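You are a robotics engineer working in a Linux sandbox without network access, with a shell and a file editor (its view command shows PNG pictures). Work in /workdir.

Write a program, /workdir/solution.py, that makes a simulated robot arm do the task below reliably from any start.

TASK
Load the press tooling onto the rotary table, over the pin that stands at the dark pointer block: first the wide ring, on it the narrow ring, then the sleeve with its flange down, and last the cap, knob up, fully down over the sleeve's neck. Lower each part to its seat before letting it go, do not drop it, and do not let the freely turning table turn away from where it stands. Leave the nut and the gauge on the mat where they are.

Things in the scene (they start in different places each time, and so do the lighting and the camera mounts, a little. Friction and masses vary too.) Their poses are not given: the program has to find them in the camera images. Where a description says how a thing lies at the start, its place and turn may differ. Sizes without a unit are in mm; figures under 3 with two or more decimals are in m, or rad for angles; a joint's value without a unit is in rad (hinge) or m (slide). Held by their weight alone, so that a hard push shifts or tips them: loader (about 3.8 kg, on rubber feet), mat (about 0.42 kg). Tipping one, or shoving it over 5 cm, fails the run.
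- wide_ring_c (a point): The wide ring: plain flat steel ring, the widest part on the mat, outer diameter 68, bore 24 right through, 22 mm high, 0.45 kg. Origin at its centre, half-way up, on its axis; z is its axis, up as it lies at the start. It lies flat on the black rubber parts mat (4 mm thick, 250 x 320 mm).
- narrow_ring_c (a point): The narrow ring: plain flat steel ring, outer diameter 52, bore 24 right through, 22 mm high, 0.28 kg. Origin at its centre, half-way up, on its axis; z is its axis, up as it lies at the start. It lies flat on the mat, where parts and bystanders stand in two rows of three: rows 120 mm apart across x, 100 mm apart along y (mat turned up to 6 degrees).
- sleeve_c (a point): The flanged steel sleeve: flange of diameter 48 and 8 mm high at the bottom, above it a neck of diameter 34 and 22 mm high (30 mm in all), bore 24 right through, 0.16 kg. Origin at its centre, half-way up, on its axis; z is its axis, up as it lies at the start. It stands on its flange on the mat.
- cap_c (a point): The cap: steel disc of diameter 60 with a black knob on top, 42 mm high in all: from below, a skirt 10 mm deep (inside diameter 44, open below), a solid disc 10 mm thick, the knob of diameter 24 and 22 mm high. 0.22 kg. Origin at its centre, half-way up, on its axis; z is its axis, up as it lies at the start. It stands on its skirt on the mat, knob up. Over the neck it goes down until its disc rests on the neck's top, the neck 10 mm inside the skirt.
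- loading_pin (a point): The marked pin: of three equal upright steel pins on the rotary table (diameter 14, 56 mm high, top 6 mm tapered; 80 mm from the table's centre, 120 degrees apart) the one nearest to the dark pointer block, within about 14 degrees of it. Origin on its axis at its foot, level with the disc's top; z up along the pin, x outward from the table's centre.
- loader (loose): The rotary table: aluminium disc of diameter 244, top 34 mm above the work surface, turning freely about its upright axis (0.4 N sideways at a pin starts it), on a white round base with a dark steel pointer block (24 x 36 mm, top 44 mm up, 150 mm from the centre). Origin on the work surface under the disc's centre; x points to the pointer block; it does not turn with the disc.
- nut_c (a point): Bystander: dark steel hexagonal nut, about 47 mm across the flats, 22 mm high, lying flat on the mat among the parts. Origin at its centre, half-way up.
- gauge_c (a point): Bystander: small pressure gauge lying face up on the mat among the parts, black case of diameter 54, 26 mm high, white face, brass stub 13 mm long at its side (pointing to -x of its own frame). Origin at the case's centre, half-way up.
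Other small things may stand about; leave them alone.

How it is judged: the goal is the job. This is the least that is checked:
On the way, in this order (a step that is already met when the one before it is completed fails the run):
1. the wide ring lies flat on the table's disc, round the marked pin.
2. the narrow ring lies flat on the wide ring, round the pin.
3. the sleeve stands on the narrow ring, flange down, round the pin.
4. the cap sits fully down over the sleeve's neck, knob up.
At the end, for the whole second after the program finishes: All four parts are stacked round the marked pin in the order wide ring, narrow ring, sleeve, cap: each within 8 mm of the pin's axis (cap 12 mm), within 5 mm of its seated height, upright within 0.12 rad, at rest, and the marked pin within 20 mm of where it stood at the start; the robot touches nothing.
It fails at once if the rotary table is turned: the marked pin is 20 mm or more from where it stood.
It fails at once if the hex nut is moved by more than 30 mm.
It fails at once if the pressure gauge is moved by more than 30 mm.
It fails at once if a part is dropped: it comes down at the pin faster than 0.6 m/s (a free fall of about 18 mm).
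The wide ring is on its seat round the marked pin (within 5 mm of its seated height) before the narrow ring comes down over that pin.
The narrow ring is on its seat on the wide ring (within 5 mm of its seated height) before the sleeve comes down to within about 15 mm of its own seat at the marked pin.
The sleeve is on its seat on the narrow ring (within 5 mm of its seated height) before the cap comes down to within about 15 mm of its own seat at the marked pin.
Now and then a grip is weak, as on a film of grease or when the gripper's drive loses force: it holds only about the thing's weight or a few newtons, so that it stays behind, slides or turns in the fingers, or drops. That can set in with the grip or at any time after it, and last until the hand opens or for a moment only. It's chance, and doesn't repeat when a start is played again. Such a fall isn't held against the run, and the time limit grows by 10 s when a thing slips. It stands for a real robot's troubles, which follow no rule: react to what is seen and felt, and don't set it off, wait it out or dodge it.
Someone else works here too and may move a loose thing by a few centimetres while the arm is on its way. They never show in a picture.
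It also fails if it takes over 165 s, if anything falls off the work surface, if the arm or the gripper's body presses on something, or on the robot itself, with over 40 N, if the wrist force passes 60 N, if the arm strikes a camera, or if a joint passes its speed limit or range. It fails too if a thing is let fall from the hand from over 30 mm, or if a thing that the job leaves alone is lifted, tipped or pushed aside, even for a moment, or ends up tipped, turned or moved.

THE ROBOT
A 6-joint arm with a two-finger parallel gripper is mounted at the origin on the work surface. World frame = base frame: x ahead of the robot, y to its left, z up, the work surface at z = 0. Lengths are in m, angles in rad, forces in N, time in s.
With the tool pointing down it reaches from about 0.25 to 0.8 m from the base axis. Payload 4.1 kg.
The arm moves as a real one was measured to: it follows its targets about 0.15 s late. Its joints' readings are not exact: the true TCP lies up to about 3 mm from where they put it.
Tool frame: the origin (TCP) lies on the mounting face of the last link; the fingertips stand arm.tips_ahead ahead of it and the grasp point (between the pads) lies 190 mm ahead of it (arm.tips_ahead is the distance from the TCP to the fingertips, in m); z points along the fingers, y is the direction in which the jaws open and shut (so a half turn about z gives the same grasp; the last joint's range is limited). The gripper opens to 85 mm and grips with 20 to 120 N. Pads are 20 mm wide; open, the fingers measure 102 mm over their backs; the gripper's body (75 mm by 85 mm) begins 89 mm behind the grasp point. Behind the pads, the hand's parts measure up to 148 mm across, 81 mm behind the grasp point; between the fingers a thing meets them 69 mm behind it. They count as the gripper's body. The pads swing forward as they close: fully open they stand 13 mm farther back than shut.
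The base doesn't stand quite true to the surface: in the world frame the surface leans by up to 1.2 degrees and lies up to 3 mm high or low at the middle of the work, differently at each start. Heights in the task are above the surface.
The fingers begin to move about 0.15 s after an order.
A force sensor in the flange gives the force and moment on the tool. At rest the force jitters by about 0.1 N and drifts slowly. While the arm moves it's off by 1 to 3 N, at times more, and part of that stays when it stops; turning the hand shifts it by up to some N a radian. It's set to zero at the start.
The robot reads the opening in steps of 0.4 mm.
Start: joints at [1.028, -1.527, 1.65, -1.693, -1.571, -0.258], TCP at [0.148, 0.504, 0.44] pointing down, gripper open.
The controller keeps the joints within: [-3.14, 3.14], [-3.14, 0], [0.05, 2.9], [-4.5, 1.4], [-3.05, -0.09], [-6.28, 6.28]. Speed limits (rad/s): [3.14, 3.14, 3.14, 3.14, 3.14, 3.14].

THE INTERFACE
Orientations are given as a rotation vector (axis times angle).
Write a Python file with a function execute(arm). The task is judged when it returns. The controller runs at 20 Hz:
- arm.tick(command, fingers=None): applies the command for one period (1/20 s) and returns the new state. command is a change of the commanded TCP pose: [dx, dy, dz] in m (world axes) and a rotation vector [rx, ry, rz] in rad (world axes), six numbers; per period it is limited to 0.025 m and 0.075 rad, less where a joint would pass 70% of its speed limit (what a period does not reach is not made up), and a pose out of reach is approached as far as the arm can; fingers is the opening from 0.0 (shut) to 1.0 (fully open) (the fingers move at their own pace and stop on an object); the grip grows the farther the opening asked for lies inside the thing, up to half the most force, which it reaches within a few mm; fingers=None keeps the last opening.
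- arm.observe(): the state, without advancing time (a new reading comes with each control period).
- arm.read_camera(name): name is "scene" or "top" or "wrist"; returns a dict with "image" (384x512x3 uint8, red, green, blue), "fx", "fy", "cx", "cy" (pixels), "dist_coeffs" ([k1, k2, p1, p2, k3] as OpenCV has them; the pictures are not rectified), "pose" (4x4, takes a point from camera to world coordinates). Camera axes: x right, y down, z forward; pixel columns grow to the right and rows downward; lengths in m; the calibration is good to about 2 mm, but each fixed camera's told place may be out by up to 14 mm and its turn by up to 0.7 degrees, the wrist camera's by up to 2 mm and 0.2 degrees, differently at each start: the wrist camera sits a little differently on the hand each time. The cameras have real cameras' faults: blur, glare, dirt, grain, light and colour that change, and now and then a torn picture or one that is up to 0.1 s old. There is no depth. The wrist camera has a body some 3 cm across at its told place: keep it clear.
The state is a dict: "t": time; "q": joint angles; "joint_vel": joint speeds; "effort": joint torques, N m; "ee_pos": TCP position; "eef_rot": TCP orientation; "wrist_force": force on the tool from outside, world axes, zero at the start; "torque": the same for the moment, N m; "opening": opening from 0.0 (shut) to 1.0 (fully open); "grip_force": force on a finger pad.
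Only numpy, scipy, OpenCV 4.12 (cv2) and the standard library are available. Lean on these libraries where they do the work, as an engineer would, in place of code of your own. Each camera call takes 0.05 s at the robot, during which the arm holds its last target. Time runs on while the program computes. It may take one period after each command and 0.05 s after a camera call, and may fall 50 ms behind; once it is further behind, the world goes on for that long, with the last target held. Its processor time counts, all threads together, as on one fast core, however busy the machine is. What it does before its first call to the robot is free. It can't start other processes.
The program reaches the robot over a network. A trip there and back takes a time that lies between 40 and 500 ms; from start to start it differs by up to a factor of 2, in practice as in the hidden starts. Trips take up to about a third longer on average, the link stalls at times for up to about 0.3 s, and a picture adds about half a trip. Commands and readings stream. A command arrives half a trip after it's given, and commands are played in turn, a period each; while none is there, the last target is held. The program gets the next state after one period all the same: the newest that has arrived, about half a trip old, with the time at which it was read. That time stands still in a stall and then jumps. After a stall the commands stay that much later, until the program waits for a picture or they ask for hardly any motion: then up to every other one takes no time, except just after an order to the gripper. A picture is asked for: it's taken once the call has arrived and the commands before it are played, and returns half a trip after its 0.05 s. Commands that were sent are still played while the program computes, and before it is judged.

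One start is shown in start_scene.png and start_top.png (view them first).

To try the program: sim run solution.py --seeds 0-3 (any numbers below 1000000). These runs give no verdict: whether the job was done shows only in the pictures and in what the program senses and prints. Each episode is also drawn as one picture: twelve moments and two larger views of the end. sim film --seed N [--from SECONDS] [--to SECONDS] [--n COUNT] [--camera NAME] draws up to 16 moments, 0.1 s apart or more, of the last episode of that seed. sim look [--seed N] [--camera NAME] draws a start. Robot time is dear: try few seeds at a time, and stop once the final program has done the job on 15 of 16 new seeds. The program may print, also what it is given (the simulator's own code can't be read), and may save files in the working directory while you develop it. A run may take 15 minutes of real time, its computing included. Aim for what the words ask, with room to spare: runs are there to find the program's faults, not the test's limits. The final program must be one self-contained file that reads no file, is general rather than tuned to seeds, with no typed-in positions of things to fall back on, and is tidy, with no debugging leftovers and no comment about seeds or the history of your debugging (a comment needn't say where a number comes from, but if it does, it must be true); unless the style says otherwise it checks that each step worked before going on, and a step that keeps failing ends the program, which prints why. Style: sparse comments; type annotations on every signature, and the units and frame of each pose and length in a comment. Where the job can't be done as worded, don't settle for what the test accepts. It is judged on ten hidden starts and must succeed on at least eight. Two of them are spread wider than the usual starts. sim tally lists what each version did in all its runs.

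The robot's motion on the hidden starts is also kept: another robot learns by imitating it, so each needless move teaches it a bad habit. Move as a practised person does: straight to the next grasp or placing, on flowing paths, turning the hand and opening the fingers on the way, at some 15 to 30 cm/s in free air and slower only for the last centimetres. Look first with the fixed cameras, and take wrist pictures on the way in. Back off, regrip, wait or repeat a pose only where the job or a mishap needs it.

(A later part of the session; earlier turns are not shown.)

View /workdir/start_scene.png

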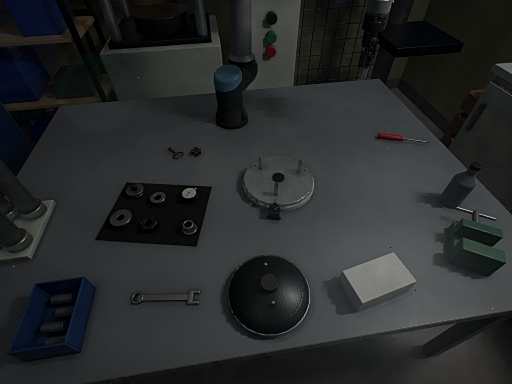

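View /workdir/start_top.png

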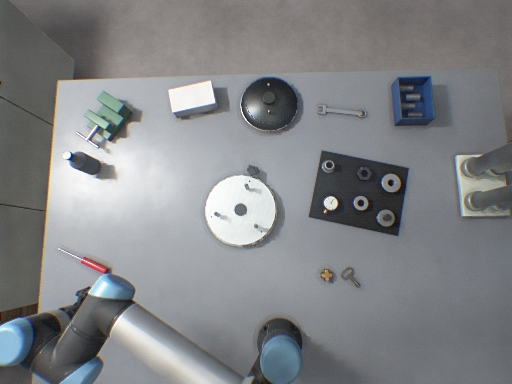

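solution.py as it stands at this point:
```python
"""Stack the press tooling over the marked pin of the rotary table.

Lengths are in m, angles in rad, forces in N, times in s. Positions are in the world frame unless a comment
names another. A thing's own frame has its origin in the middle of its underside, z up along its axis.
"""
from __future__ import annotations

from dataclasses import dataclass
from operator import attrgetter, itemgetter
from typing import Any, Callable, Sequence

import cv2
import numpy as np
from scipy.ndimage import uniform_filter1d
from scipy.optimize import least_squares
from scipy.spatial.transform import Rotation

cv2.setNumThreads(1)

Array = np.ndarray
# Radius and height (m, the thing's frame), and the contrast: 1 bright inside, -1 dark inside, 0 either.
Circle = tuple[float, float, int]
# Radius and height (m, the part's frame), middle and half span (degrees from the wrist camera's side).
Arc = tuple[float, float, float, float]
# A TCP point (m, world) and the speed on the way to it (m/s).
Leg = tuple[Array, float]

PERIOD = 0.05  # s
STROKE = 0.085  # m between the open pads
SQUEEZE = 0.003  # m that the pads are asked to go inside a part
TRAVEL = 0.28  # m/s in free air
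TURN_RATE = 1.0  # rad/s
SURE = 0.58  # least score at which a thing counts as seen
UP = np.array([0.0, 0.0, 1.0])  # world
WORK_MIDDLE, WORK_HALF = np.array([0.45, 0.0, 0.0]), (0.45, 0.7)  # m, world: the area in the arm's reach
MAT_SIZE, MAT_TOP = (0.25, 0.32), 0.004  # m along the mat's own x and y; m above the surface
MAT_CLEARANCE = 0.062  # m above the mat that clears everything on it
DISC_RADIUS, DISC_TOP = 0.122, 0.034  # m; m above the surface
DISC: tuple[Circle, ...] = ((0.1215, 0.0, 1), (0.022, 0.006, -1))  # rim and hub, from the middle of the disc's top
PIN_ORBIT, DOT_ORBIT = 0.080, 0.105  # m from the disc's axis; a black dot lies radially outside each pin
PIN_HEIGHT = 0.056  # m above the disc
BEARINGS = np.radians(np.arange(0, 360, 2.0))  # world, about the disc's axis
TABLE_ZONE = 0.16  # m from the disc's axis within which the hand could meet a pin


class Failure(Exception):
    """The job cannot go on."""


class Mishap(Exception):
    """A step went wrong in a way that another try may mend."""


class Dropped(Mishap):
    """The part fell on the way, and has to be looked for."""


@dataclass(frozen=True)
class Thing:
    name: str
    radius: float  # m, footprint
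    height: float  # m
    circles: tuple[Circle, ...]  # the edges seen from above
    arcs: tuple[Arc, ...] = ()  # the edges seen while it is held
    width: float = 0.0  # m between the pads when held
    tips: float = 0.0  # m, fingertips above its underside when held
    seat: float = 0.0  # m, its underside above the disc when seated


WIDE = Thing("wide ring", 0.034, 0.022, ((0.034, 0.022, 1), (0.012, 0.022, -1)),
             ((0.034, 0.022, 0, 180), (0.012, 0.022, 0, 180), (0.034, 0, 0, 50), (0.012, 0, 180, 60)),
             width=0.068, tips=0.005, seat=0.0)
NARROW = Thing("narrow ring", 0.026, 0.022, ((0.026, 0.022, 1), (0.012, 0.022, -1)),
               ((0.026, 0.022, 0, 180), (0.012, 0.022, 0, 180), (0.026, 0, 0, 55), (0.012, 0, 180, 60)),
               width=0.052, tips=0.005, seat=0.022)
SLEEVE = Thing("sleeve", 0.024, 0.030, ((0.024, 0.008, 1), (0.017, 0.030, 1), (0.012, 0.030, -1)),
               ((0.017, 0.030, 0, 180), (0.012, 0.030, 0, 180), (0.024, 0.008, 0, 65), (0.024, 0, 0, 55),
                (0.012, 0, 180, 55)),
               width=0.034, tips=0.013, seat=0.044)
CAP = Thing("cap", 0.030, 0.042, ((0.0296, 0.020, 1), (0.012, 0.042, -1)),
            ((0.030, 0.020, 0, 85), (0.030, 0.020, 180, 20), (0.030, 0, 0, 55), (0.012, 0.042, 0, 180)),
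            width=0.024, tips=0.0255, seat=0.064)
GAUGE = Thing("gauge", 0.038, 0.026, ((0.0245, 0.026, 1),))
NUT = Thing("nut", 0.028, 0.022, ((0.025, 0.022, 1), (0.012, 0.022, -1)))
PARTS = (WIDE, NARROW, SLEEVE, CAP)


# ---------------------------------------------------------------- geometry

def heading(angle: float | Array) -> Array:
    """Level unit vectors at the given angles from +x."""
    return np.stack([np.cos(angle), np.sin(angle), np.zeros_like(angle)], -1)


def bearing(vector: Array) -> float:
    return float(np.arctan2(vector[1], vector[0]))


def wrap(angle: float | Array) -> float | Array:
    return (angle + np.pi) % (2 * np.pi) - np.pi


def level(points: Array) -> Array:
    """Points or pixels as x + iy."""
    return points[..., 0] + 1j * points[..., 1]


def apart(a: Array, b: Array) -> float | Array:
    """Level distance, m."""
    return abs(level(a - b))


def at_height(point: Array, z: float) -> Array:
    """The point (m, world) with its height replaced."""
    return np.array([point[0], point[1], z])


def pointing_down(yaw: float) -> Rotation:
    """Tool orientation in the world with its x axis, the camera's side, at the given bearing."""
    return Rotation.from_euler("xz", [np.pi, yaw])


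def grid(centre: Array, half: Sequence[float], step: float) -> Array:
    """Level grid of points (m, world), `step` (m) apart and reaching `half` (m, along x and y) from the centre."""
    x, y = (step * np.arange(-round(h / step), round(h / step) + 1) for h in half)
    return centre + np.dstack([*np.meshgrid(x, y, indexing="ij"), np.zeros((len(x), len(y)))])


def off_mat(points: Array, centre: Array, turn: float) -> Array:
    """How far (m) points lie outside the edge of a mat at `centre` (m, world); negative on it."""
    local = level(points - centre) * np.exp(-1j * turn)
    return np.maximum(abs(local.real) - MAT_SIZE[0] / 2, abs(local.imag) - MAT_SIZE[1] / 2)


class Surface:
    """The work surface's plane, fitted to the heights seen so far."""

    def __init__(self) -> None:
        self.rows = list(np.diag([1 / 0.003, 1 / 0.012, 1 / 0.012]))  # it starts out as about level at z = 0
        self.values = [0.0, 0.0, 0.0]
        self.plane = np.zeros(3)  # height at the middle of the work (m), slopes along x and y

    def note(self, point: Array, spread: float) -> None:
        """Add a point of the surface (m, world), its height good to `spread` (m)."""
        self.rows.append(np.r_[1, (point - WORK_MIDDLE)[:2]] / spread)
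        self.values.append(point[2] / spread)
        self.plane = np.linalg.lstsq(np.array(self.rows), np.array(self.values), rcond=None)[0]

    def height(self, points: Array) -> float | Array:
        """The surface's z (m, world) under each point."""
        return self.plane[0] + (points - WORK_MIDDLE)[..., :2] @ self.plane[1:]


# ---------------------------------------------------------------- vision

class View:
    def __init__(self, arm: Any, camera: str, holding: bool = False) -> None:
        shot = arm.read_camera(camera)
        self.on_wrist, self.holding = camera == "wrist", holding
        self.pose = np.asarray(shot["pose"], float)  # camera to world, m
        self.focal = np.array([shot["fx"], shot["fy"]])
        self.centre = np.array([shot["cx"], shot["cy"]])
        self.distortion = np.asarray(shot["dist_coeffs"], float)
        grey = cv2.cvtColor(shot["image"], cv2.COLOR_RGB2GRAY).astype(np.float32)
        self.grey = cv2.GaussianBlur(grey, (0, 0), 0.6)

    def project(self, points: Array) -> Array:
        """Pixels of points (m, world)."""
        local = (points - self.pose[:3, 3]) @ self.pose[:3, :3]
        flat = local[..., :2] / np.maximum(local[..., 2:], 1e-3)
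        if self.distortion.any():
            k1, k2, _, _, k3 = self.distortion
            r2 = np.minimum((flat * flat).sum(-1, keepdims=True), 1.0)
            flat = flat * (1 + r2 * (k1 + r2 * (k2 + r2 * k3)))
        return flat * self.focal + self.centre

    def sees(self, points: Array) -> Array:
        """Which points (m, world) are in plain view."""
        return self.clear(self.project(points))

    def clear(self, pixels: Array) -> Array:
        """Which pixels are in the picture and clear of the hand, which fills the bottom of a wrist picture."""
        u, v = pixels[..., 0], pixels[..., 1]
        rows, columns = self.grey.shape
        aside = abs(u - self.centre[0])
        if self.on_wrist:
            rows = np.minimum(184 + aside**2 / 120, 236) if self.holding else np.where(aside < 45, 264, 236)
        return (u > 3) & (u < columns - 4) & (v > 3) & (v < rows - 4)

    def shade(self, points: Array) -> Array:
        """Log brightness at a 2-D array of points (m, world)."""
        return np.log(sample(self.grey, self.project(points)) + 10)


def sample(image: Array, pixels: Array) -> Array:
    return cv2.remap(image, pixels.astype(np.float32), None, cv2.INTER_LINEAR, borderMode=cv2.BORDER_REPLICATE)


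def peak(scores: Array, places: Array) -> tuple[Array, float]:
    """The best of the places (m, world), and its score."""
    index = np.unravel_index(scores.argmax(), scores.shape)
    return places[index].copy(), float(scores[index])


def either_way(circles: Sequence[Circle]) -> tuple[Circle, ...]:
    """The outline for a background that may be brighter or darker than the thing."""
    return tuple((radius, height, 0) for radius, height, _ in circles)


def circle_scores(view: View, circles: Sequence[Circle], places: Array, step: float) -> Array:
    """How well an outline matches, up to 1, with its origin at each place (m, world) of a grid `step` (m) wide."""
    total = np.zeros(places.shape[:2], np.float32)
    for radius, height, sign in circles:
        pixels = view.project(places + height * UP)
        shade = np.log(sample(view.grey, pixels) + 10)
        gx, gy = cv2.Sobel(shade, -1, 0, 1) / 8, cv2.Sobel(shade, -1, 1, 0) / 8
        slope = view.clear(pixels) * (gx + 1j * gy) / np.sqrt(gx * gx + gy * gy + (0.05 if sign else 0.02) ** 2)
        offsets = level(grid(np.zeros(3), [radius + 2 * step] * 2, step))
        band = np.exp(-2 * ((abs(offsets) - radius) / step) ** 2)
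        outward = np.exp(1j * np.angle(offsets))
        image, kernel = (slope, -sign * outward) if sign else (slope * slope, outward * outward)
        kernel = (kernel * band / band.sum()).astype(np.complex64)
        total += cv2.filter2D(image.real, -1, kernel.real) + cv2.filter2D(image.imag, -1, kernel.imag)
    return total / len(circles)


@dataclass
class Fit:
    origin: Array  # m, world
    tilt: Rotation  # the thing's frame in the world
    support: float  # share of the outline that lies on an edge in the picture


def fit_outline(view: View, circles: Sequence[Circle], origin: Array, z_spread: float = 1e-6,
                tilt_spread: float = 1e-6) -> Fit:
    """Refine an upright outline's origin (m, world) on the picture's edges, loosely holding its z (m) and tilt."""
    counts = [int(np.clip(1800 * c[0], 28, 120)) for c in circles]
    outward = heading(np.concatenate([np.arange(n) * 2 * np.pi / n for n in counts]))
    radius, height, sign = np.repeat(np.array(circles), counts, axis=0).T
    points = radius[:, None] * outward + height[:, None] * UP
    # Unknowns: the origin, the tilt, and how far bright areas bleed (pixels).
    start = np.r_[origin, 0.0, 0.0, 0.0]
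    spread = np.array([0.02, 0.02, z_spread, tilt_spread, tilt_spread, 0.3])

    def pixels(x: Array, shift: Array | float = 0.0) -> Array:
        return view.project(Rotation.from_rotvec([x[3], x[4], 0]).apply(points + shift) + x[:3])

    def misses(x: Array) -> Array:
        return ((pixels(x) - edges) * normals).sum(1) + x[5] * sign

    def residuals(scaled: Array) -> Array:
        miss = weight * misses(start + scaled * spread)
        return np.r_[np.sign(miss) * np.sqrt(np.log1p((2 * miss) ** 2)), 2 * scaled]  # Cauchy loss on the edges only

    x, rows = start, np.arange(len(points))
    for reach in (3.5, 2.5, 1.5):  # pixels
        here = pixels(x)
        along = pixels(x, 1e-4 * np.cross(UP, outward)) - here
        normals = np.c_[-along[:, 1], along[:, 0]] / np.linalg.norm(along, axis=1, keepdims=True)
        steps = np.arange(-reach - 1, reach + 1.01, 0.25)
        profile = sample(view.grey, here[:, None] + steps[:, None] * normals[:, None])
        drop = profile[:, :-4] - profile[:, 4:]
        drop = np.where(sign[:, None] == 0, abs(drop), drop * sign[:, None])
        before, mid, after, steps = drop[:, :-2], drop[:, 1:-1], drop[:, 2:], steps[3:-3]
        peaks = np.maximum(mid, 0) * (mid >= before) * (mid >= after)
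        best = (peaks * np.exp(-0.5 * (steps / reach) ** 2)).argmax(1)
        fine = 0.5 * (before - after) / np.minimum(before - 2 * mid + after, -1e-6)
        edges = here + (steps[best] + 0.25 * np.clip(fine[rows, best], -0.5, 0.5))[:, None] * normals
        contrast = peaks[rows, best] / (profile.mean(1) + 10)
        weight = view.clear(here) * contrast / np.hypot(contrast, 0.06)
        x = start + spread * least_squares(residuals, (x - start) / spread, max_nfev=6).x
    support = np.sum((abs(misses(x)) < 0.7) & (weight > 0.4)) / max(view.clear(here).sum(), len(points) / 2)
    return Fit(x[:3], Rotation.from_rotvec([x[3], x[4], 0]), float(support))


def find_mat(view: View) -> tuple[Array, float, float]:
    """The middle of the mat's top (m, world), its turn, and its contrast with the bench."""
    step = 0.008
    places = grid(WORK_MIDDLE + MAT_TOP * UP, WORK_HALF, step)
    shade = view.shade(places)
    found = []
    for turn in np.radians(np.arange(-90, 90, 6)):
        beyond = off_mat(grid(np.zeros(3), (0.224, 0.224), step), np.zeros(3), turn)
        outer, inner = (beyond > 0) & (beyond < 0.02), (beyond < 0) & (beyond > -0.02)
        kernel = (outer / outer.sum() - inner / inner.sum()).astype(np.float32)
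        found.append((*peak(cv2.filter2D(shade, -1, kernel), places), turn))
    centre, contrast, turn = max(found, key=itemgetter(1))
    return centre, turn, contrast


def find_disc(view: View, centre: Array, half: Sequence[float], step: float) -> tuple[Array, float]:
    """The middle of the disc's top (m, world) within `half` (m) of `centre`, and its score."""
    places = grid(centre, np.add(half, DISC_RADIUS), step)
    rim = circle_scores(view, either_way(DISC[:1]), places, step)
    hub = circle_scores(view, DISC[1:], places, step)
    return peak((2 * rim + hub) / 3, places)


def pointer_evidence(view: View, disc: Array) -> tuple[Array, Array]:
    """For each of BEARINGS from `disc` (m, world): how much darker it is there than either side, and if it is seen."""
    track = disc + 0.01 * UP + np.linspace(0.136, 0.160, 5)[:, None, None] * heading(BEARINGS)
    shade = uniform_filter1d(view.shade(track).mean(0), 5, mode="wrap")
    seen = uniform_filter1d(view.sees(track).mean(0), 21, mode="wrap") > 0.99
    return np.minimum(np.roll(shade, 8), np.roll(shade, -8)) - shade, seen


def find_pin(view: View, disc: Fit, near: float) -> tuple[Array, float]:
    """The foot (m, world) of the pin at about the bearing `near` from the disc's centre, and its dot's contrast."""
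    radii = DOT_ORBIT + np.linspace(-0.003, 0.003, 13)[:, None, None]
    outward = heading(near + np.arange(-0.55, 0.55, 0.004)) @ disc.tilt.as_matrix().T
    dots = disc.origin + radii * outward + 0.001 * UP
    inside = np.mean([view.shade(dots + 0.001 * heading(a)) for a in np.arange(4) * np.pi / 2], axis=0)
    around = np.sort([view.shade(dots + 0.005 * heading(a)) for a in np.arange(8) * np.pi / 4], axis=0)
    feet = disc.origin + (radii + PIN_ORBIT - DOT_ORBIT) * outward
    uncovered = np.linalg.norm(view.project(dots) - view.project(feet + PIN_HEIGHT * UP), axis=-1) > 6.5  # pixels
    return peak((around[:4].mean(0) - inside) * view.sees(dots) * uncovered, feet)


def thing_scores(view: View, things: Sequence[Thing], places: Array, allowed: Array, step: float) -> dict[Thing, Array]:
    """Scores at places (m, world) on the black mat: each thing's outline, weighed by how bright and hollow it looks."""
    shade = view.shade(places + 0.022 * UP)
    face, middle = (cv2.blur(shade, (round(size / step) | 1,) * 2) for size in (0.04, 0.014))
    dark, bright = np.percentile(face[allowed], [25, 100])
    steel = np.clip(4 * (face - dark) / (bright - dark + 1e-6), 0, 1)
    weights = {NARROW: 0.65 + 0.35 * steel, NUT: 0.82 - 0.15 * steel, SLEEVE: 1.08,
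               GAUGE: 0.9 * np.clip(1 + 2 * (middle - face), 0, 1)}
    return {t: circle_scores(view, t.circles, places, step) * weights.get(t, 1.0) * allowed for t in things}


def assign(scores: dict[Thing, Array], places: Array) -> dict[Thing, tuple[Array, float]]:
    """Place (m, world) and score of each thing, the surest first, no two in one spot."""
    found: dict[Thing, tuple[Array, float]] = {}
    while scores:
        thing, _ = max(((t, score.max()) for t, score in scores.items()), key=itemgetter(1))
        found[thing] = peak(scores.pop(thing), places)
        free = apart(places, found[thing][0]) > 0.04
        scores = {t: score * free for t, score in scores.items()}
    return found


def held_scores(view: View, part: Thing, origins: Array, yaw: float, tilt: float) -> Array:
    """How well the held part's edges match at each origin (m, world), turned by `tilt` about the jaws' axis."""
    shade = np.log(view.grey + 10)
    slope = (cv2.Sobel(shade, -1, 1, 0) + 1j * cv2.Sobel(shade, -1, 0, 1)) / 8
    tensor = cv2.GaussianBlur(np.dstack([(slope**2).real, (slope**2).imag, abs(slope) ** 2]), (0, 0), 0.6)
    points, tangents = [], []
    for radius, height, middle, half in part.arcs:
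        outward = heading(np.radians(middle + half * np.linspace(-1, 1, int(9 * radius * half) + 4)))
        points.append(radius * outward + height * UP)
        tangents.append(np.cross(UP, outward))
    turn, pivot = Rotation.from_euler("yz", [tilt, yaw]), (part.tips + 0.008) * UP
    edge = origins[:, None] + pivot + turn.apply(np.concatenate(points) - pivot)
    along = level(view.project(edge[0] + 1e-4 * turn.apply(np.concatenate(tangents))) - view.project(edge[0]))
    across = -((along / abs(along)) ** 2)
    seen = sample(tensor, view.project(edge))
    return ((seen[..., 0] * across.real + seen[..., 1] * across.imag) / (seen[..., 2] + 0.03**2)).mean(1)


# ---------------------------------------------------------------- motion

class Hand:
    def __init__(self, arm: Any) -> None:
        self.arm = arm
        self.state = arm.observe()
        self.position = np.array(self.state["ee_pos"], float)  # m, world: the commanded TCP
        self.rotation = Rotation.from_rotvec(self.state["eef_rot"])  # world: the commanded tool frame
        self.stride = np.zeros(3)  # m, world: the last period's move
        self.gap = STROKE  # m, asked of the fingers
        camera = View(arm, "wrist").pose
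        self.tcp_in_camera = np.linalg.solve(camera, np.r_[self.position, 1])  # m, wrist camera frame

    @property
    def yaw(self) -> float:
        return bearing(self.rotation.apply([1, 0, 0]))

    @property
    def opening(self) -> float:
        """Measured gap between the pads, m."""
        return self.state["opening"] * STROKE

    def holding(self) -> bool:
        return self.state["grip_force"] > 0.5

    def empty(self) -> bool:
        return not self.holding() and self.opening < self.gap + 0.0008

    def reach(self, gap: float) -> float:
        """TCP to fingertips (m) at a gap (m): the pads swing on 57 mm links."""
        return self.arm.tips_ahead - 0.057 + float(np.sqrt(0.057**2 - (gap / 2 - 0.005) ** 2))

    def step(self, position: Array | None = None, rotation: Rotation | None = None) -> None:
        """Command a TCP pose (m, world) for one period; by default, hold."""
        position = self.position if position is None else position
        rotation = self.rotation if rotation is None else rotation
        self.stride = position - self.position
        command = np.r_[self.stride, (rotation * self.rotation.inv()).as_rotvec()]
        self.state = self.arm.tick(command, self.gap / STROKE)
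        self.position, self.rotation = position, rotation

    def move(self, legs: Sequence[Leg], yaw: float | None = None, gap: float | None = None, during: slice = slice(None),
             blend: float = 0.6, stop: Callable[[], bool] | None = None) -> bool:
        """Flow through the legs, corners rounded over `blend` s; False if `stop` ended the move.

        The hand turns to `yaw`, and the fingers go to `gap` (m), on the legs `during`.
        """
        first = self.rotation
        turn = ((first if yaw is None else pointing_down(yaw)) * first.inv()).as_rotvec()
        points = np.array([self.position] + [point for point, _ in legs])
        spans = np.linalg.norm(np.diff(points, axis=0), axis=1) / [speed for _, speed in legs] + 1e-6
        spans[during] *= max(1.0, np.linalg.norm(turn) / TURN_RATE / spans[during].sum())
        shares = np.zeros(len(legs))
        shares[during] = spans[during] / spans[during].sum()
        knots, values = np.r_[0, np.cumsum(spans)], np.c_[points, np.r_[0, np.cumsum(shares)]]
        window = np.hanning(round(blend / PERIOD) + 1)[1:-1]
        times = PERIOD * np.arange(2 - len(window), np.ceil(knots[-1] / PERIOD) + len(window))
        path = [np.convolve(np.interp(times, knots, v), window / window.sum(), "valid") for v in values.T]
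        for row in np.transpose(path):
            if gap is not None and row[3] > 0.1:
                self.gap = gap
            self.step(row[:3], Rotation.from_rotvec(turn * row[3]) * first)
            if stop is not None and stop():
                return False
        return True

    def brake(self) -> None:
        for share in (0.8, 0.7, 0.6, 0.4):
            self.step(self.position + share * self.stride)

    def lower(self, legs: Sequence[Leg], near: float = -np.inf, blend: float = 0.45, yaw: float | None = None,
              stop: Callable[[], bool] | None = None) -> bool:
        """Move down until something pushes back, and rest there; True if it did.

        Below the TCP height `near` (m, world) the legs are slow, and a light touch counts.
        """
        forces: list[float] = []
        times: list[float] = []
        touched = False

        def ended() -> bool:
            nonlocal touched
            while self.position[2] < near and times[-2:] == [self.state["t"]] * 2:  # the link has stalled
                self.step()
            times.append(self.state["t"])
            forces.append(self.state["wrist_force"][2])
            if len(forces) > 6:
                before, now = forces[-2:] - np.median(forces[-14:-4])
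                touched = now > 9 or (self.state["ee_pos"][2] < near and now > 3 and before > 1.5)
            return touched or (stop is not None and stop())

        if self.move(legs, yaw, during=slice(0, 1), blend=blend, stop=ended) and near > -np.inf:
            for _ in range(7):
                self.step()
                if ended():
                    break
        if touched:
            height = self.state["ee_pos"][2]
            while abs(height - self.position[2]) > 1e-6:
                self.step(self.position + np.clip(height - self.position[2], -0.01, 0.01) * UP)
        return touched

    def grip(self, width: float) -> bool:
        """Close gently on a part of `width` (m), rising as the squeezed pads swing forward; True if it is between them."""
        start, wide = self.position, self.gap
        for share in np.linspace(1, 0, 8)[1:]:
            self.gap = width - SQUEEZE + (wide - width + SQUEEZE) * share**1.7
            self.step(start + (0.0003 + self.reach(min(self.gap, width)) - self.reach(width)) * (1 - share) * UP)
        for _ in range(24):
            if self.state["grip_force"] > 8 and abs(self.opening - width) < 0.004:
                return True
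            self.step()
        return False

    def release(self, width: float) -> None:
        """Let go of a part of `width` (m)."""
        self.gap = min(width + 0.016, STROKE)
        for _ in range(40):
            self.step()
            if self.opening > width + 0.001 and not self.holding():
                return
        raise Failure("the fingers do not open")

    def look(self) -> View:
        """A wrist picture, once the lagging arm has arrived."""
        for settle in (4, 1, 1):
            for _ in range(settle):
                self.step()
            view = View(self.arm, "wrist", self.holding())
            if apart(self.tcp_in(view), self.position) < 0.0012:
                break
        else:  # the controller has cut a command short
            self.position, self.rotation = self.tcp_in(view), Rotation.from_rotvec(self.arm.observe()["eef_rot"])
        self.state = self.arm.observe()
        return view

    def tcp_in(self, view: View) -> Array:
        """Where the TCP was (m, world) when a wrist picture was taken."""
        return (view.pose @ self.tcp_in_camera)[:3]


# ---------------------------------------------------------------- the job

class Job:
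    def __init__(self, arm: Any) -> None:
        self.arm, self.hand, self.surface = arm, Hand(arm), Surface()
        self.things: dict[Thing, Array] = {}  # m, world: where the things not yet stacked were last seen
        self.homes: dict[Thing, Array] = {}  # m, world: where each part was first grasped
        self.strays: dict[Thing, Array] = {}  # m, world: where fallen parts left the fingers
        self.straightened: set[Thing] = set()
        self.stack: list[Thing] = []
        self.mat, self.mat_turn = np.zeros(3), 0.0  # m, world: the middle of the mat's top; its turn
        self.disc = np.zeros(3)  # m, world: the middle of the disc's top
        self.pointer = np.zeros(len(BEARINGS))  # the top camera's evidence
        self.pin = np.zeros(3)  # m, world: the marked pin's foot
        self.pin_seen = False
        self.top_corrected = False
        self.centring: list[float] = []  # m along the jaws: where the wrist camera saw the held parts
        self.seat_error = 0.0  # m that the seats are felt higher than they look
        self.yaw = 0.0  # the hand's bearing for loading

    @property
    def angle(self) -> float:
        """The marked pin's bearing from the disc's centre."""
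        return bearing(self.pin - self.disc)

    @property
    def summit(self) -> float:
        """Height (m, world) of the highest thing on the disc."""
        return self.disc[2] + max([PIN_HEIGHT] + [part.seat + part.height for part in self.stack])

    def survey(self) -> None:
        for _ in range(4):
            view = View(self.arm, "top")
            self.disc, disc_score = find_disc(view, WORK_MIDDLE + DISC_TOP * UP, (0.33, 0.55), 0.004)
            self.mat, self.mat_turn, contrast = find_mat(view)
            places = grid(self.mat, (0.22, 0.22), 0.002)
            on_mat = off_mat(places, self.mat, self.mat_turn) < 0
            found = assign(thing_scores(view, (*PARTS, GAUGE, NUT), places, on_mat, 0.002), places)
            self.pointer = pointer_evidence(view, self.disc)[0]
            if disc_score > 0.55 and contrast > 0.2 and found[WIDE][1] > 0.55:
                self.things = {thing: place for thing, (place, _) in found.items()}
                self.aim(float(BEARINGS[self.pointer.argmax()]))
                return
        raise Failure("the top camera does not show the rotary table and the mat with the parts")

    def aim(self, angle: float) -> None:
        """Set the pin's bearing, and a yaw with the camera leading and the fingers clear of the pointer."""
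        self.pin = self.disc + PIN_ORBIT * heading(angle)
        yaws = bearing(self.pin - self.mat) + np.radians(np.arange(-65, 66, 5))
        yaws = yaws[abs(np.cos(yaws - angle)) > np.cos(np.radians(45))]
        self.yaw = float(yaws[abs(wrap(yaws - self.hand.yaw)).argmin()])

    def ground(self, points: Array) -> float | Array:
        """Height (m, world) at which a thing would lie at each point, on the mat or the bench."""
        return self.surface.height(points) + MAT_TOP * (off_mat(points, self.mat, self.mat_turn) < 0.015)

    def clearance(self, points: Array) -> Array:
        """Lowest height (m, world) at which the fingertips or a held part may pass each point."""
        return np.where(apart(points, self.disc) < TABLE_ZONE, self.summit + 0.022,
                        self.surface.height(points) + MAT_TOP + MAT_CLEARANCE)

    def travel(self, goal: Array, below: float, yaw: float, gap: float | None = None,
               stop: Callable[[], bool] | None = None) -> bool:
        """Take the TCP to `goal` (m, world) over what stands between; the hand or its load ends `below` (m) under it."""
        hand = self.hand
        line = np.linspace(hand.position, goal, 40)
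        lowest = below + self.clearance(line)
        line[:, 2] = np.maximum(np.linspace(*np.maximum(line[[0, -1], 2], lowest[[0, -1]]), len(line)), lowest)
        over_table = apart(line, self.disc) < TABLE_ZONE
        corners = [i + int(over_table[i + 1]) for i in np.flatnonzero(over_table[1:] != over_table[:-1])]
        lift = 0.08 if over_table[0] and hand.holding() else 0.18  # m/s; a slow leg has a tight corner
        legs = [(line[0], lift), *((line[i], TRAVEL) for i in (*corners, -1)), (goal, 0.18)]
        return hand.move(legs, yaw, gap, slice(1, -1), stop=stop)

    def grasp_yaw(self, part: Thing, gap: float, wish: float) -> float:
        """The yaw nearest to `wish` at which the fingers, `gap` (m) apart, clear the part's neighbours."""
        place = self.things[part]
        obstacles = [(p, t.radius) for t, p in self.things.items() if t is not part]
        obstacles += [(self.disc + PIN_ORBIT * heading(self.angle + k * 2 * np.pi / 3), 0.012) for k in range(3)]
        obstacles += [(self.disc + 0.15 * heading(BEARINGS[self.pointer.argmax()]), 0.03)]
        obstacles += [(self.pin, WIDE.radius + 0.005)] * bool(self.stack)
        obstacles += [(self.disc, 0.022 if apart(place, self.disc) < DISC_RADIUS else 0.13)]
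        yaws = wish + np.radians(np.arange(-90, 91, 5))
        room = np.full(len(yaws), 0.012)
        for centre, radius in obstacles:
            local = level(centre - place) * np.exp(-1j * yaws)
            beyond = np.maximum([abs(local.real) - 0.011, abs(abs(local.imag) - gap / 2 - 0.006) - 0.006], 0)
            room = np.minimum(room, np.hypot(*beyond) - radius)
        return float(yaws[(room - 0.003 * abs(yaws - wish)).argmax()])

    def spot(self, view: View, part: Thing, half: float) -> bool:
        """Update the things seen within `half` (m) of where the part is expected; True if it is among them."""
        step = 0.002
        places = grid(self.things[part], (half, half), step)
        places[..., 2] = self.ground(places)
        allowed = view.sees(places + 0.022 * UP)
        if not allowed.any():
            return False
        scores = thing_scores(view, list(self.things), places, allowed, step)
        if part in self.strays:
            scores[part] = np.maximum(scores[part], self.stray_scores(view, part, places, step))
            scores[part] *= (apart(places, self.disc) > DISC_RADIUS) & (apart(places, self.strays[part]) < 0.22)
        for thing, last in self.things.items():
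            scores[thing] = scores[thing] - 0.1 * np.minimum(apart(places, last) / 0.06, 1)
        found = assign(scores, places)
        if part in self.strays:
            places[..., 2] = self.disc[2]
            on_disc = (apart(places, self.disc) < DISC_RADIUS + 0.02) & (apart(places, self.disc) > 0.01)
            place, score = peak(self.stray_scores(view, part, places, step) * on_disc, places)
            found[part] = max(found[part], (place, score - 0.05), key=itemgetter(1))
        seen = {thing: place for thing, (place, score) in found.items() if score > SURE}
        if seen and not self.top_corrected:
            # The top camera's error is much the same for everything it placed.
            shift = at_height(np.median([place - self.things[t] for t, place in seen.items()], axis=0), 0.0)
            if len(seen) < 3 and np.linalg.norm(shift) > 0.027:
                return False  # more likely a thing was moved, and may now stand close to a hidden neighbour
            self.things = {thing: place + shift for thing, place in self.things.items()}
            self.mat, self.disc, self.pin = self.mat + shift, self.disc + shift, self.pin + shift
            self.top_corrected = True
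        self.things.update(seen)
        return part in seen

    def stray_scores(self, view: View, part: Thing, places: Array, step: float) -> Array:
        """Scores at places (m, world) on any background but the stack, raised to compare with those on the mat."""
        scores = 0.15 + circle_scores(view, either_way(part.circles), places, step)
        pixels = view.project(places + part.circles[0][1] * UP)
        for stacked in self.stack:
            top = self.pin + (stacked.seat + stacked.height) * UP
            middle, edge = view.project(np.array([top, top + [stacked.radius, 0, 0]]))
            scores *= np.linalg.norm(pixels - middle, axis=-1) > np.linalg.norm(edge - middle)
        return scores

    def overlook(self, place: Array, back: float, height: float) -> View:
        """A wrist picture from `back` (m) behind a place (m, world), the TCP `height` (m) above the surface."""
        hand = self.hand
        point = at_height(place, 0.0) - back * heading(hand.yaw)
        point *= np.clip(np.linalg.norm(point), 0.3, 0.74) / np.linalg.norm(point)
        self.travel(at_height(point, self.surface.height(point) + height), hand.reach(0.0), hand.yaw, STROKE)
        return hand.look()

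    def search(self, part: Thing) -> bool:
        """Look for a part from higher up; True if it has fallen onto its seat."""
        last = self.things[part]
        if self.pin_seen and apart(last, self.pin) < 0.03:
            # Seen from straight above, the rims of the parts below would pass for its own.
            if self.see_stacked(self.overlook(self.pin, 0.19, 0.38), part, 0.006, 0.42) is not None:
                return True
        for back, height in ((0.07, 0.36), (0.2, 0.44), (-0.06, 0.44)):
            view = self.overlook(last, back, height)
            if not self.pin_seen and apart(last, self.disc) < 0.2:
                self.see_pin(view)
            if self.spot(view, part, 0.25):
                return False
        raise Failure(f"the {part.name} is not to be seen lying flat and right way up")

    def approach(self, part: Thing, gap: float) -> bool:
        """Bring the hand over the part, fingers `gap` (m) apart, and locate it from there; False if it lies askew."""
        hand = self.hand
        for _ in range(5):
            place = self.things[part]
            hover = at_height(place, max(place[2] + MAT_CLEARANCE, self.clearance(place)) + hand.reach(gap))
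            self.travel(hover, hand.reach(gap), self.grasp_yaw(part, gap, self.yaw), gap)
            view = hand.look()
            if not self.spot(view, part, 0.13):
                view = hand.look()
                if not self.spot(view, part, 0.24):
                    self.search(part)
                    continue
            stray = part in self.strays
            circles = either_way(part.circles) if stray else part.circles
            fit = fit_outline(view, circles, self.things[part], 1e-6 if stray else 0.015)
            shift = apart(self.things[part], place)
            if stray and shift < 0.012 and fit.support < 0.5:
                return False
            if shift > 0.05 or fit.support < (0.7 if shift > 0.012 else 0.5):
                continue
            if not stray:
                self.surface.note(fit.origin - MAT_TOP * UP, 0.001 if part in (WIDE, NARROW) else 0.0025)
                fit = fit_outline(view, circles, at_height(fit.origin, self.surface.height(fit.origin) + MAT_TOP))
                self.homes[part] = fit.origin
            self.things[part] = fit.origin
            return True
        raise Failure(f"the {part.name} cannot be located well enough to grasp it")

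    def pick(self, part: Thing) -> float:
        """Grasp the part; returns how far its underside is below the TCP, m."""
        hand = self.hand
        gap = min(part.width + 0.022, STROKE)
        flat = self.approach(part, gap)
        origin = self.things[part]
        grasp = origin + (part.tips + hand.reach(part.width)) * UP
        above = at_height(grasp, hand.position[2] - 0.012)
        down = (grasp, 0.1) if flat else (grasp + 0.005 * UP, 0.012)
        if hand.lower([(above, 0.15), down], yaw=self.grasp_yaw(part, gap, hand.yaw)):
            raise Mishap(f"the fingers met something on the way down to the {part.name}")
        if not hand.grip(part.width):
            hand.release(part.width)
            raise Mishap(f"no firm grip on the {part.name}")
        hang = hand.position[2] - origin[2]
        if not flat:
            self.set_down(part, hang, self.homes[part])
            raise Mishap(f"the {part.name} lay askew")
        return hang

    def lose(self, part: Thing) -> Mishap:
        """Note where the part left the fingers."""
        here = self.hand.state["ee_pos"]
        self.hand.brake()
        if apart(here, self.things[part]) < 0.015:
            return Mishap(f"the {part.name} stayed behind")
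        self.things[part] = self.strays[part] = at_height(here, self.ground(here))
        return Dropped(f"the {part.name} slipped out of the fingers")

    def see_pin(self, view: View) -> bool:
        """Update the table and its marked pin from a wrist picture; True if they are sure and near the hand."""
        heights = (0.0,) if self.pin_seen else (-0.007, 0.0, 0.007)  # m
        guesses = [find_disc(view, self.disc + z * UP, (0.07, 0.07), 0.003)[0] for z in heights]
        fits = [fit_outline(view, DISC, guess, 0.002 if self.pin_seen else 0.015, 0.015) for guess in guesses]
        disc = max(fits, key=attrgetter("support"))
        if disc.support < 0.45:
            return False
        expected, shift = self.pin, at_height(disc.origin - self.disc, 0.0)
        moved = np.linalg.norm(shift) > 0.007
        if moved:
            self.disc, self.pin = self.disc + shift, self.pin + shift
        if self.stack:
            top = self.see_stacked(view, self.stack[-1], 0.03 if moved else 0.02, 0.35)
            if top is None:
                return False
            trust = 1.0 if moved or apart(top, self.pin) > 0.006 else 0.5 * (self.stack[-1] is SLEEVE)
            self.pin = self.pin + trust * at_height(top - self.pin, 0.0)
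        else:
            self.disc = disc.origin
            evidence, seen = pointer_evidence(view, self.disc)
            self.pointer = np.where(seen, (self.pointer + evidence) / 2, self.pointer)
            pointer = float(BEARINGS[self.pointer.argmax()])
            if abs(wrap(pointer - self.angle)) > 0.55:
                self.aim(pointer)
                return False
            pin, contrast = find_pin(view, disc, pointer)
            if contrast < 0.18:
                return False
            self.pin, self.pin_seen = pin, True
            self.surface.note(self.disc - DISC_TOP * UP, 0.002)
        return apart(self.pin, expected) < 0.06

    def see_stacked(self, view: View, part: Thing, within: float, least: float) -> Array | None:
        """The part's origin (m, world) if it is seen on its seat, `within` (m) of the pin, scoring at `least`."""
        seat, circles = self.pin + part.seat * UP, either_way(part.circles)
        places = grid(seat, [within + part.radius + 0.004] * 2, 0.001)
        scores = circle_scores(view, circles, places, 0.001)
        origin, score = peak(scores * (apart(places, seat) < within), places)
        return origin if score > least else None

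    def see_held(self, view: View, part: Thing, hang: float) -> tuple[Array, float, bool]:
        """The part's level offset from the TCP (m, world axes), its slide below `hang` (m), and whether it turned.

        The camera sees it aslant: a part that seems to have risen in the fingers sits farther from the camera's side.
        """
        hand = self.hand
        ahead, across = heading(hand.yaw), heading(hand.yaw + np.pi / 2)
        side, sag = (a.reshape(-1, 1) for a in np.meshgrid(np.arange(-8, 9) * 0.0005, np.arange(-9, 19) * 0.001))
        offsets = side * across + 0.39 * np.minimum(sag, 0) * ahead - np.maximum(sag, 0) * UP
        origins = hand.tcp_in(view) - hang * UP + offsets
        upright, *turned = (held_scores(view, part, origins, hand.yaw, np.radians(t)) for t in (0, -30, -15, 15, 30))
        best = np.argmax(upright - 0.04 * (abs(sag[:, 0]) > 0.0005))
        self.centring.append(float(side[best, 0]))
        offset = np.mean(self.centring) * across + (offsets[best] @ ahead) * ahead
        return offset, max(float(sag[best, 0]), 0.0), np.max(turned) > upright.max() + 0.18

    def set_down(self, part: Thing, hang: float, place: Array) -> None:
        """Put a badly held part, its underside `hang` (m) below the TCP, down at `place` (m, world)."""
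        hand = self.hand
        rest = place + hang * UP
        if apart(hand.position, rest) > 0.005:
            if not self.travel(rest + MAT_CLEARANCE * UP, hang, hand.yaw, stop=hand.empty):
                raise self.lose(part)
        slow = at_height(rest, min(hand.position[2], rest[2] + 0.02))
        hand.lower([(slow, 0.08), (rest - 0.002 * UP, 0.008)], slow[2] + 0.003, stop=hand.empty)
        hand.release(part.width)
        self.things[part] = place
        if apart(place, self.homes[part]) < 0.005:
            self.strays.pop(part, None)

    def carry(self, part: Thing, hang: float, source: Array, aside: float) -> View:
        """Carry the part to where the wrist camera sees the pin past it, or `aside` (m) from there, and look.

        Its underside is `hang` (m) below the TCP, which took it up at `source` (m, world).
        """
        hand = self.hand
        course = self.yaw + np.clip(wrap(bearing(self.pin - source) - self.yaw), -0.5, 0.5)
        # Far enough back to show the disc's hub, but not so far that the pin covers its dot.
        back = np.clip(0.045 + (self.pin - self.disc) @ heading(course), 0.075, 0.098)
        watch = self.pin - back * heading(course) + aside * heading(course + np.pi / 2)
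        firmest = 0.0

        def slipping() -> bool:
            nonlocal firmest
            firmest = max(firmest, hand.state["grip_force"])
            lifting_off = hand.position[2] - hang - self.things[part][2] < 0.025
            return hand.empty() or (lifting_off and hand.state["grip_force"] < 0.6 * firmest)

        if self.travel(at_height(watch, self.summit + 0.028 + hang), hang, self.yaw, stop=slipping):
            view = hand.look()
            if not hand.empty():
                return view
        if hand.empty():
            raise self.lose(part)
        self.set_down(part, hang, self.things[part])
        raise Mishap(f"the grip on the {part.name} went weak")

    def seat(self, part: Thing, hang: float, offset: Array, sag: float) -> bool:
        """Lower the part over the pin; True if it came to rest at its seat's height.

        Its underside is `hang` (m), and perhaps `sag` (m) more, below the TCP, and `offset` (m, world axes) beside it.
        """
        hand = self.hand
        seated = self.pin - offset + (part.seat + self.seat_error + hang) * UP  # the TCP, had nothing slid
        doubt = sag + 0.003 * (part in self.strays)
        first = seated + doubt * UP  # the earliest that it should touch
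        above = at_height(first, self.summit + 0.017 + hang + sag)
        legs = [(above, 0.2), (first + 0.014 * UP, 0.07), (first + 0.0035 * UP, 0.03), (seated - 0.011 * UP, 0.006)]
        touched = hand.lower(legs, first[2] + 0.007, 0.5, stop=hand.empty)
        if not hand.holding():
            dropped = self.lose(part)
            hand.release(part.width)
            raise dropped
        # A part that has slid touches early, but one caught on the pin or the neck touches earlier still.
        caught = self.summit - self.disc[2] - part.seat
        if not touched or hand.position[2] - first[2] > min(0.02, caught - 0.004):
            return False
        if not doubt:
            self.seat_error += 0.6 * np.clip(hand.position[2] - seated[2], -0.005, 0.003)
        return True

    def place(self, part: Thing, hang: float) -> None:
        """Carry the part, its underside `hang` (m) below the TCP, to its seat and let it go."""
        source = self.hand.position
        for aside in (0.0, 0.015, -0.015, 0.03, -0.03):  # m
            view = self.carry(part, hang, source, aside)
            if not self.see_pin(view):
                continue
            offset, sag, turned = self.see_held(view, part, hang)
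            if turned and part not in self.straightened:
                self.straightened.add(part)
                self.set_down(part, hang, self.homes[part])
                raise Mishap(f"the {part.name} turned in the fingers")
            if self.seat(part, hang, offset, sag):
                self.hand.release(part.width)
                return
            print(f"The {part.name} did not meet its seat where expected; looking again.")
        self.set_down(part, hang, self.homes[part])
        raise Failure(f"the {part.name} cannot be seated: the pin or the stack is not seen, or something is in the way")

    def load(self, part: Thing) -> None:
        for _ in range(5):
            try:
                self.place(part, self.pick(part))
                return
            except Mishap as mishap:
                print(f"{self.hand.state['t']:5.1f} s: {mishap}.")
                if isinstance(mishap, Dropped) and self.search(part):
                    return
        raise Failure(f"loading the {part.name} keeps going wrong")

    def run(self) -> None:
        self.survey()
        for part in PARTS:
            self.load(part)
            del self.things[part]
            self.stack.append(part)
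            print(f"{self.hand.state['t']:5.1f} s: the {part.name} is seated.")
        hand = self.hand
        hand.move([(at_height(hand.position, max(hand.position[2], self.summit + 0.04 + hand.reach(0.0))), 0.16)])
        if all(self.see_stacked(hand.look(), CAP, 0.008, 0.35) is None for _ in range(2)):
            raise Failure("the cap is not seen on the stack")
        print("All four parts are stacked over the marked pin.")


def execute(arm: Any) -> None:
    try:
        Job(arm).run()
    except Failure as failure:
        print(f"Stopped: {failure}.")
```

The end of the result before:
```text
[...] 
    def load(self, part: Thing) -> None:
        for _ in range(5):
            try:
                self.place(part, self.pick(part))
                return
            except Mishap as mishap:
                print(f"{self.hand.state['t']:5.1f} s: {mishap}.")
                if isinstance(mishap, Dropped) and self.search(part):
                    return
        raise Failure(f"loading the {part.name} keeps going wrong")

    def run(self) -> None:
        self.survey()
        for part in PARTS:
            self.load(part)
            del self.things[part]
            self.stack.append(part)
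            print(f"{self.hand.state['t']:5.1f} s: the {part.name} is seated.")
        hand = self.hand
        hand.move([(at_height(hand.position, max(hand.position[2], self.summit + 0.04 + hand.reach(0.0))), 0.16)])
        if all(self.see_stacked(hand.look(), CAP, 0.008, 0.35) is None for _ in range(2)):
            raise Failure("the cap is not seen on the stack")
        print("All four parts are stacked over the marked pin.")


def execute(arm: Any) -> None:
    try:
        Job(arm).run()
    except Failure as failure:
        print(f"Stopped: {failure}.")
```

```bash
cd /workdir; python - <<'E'
s=open('solution.py').read()
s=s.replace("each thing's outline, weighed by how bright and hollow it looks.","each outline, weighed by how bright and hollow it looks.")
s=s.replace("over what stands between; the hand or its load ends `below` (m) under it.","over what stands between; hand or load ends `below` (m) under it.")
open('solution.py','w').write(s)
E
awk 'length>120{print FILENAME":"FNR": "$0}' solution.py; grep -c "def " solution.py; grep "^def \|^class \|^    def " solution.py | sort | uniq -d
cat > ha.txt <<'E'

_load=Job.load
def _l(self,part):
    d={WIDE:[.025,-.028,0],NARROW:[-.03,.025,0],SLEEVE:[0,-.04,0],CAP:[.035,0,0]}[part]
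    self.things[part]=self.things[part]+d
    if part in(WIDE,SLEEVE):
        e=np.array([.028,.025,0]); self.disc=self.disc+e; self.pin=self.pin+e
    _load(self,part); print(self.pin,self.disc)
Job.load=_l
E
cat > hb.txt <<'E'

_seat=Job.seat; _D=dict(z=None,done=set(),left=0)
def _s(self,part,hang,o,sag):
    if part not in _D['done']: _D['done'].add(part); _D['z']=self.pin[2]+part.seat+hang+.03
    return _seat(self,part,hang,o,sag)
Job.seat=_s
_st=Job.see_stacked
def _t(self,v,part,w,l):
    pl=grid(self.pin+part.seat*UP,(.05,.05),.001)
    if w<.007: print([(q.name,round(float((circle_scores(v,either_way(q.circles),pl+(q.seat-part.seat)*UP,.001)*(apart(pl,self.pin)<w)).max()),2)) for q in PARTS])
    return _st(self,v,part,w,l)
Job.see_stacked=_t
def _hook(s,c,f):
    if _D['z'] and s.p[2]<_D['z']+.008: _D['z']=None; _D['left']=30; print('HOOK')
    if _D['left']>0: _D['left']-=1; f=max(f,min(f+5/85,1))
    return c,f
E
cat > hc.txt <<'E'

_D=dict(done=0,left=0)
def _hook(s,c,f):
    if not _D['done'] and s.log and s.log[-1][2]['grip_force']>5 and np.linalg.norm(s.p-[.4464,.1422,.2924])<.008: _D.update(done=1,left=6); print('HOOK')
    if _D['left']>0: _D['left']-=1; f=f+4.5/85
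    return c,f
E
for x in a:18 b:19 c:10; do cat solution.py h${x%:*}.txt wrap.txt > dev_${x%:*}.py; sim run dev_${x%:*}.py --seeds ${x#*:}; done
```

```text
solution.py:462:         """Close gently on a part of `width` (m), rising as the squeezed pads swing forward; True if it is between them."""
74
    def __init__(self, arm: Any) -> None:
seed 18: ran (59.73 s, 0.66 s of it while the program computed)
  peaks (forces smoothed over 0.04 s; joint_speed as a share of its limit): {'wrist_N': 18.86, 'joint_speed': 0.27}
  printed:
    [0.5383 0.2884 0.0471] [0.4646 0.2661 0.0449]
     17.0 s: the wide ring is seated.
    [0.5383 0.2884 0.0471] [0.4646 0.2661 0.0449]
     30.0 s: the narrow ring is seated.
    [0.5394 0.291  0.0471] [0.4667 0.2667 0.0449]
     42.3 s: the sleeve is seated.
    [0.5394 0.291  0.0471] [0.4667 0.2667 0.0449]
     56.9 s: the cap is seated.
    All four parts are stacked over the marked pin.
    data/r_228176_7916.pkl
seed 18 drawn, picture: /workdir/pics/film_24_18.png
1 run
seed 19: stopped at 10.79 s: the force at the wrist passed 60 N (10.79 s, 0.15 s of it while the program computed)
  peaks (forces smoothed over 0.04 s; joint_speed as a share of its limit): {'wrist_N': 60.26, 'joint_speed': 0.24}
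  printed:
    HOOK
    data/r_228194_9292.pkl
seed 19 drawn, picture: /workdir/pics/film_25_19.png
1 run
seed 10: ran (59.48 s, 1.13 s of it while the program computed)
  peaks (forces smoothed over 0.04 s; joint_speed as a share of its limit): {'wrist_N': 15.79, 'joint_speed': 0.36}
  printed:
    HOOK
      6.8 s: the wide ring slipped out of the fingers.
     19.6 s: the wide ring lay askew.
     29.3 s: the wide ring is seated.
     38.9 s: the narrow ring is seated.
     47.5 s: the sleeve is seated.
     56.8 s: the cap is seated.
    All four parts are stacked over the marked pin.
    data/r_228279_10100.pkl
seed 10 drawn, picture: /workdir/pics/film_26_10.png
1 run
```

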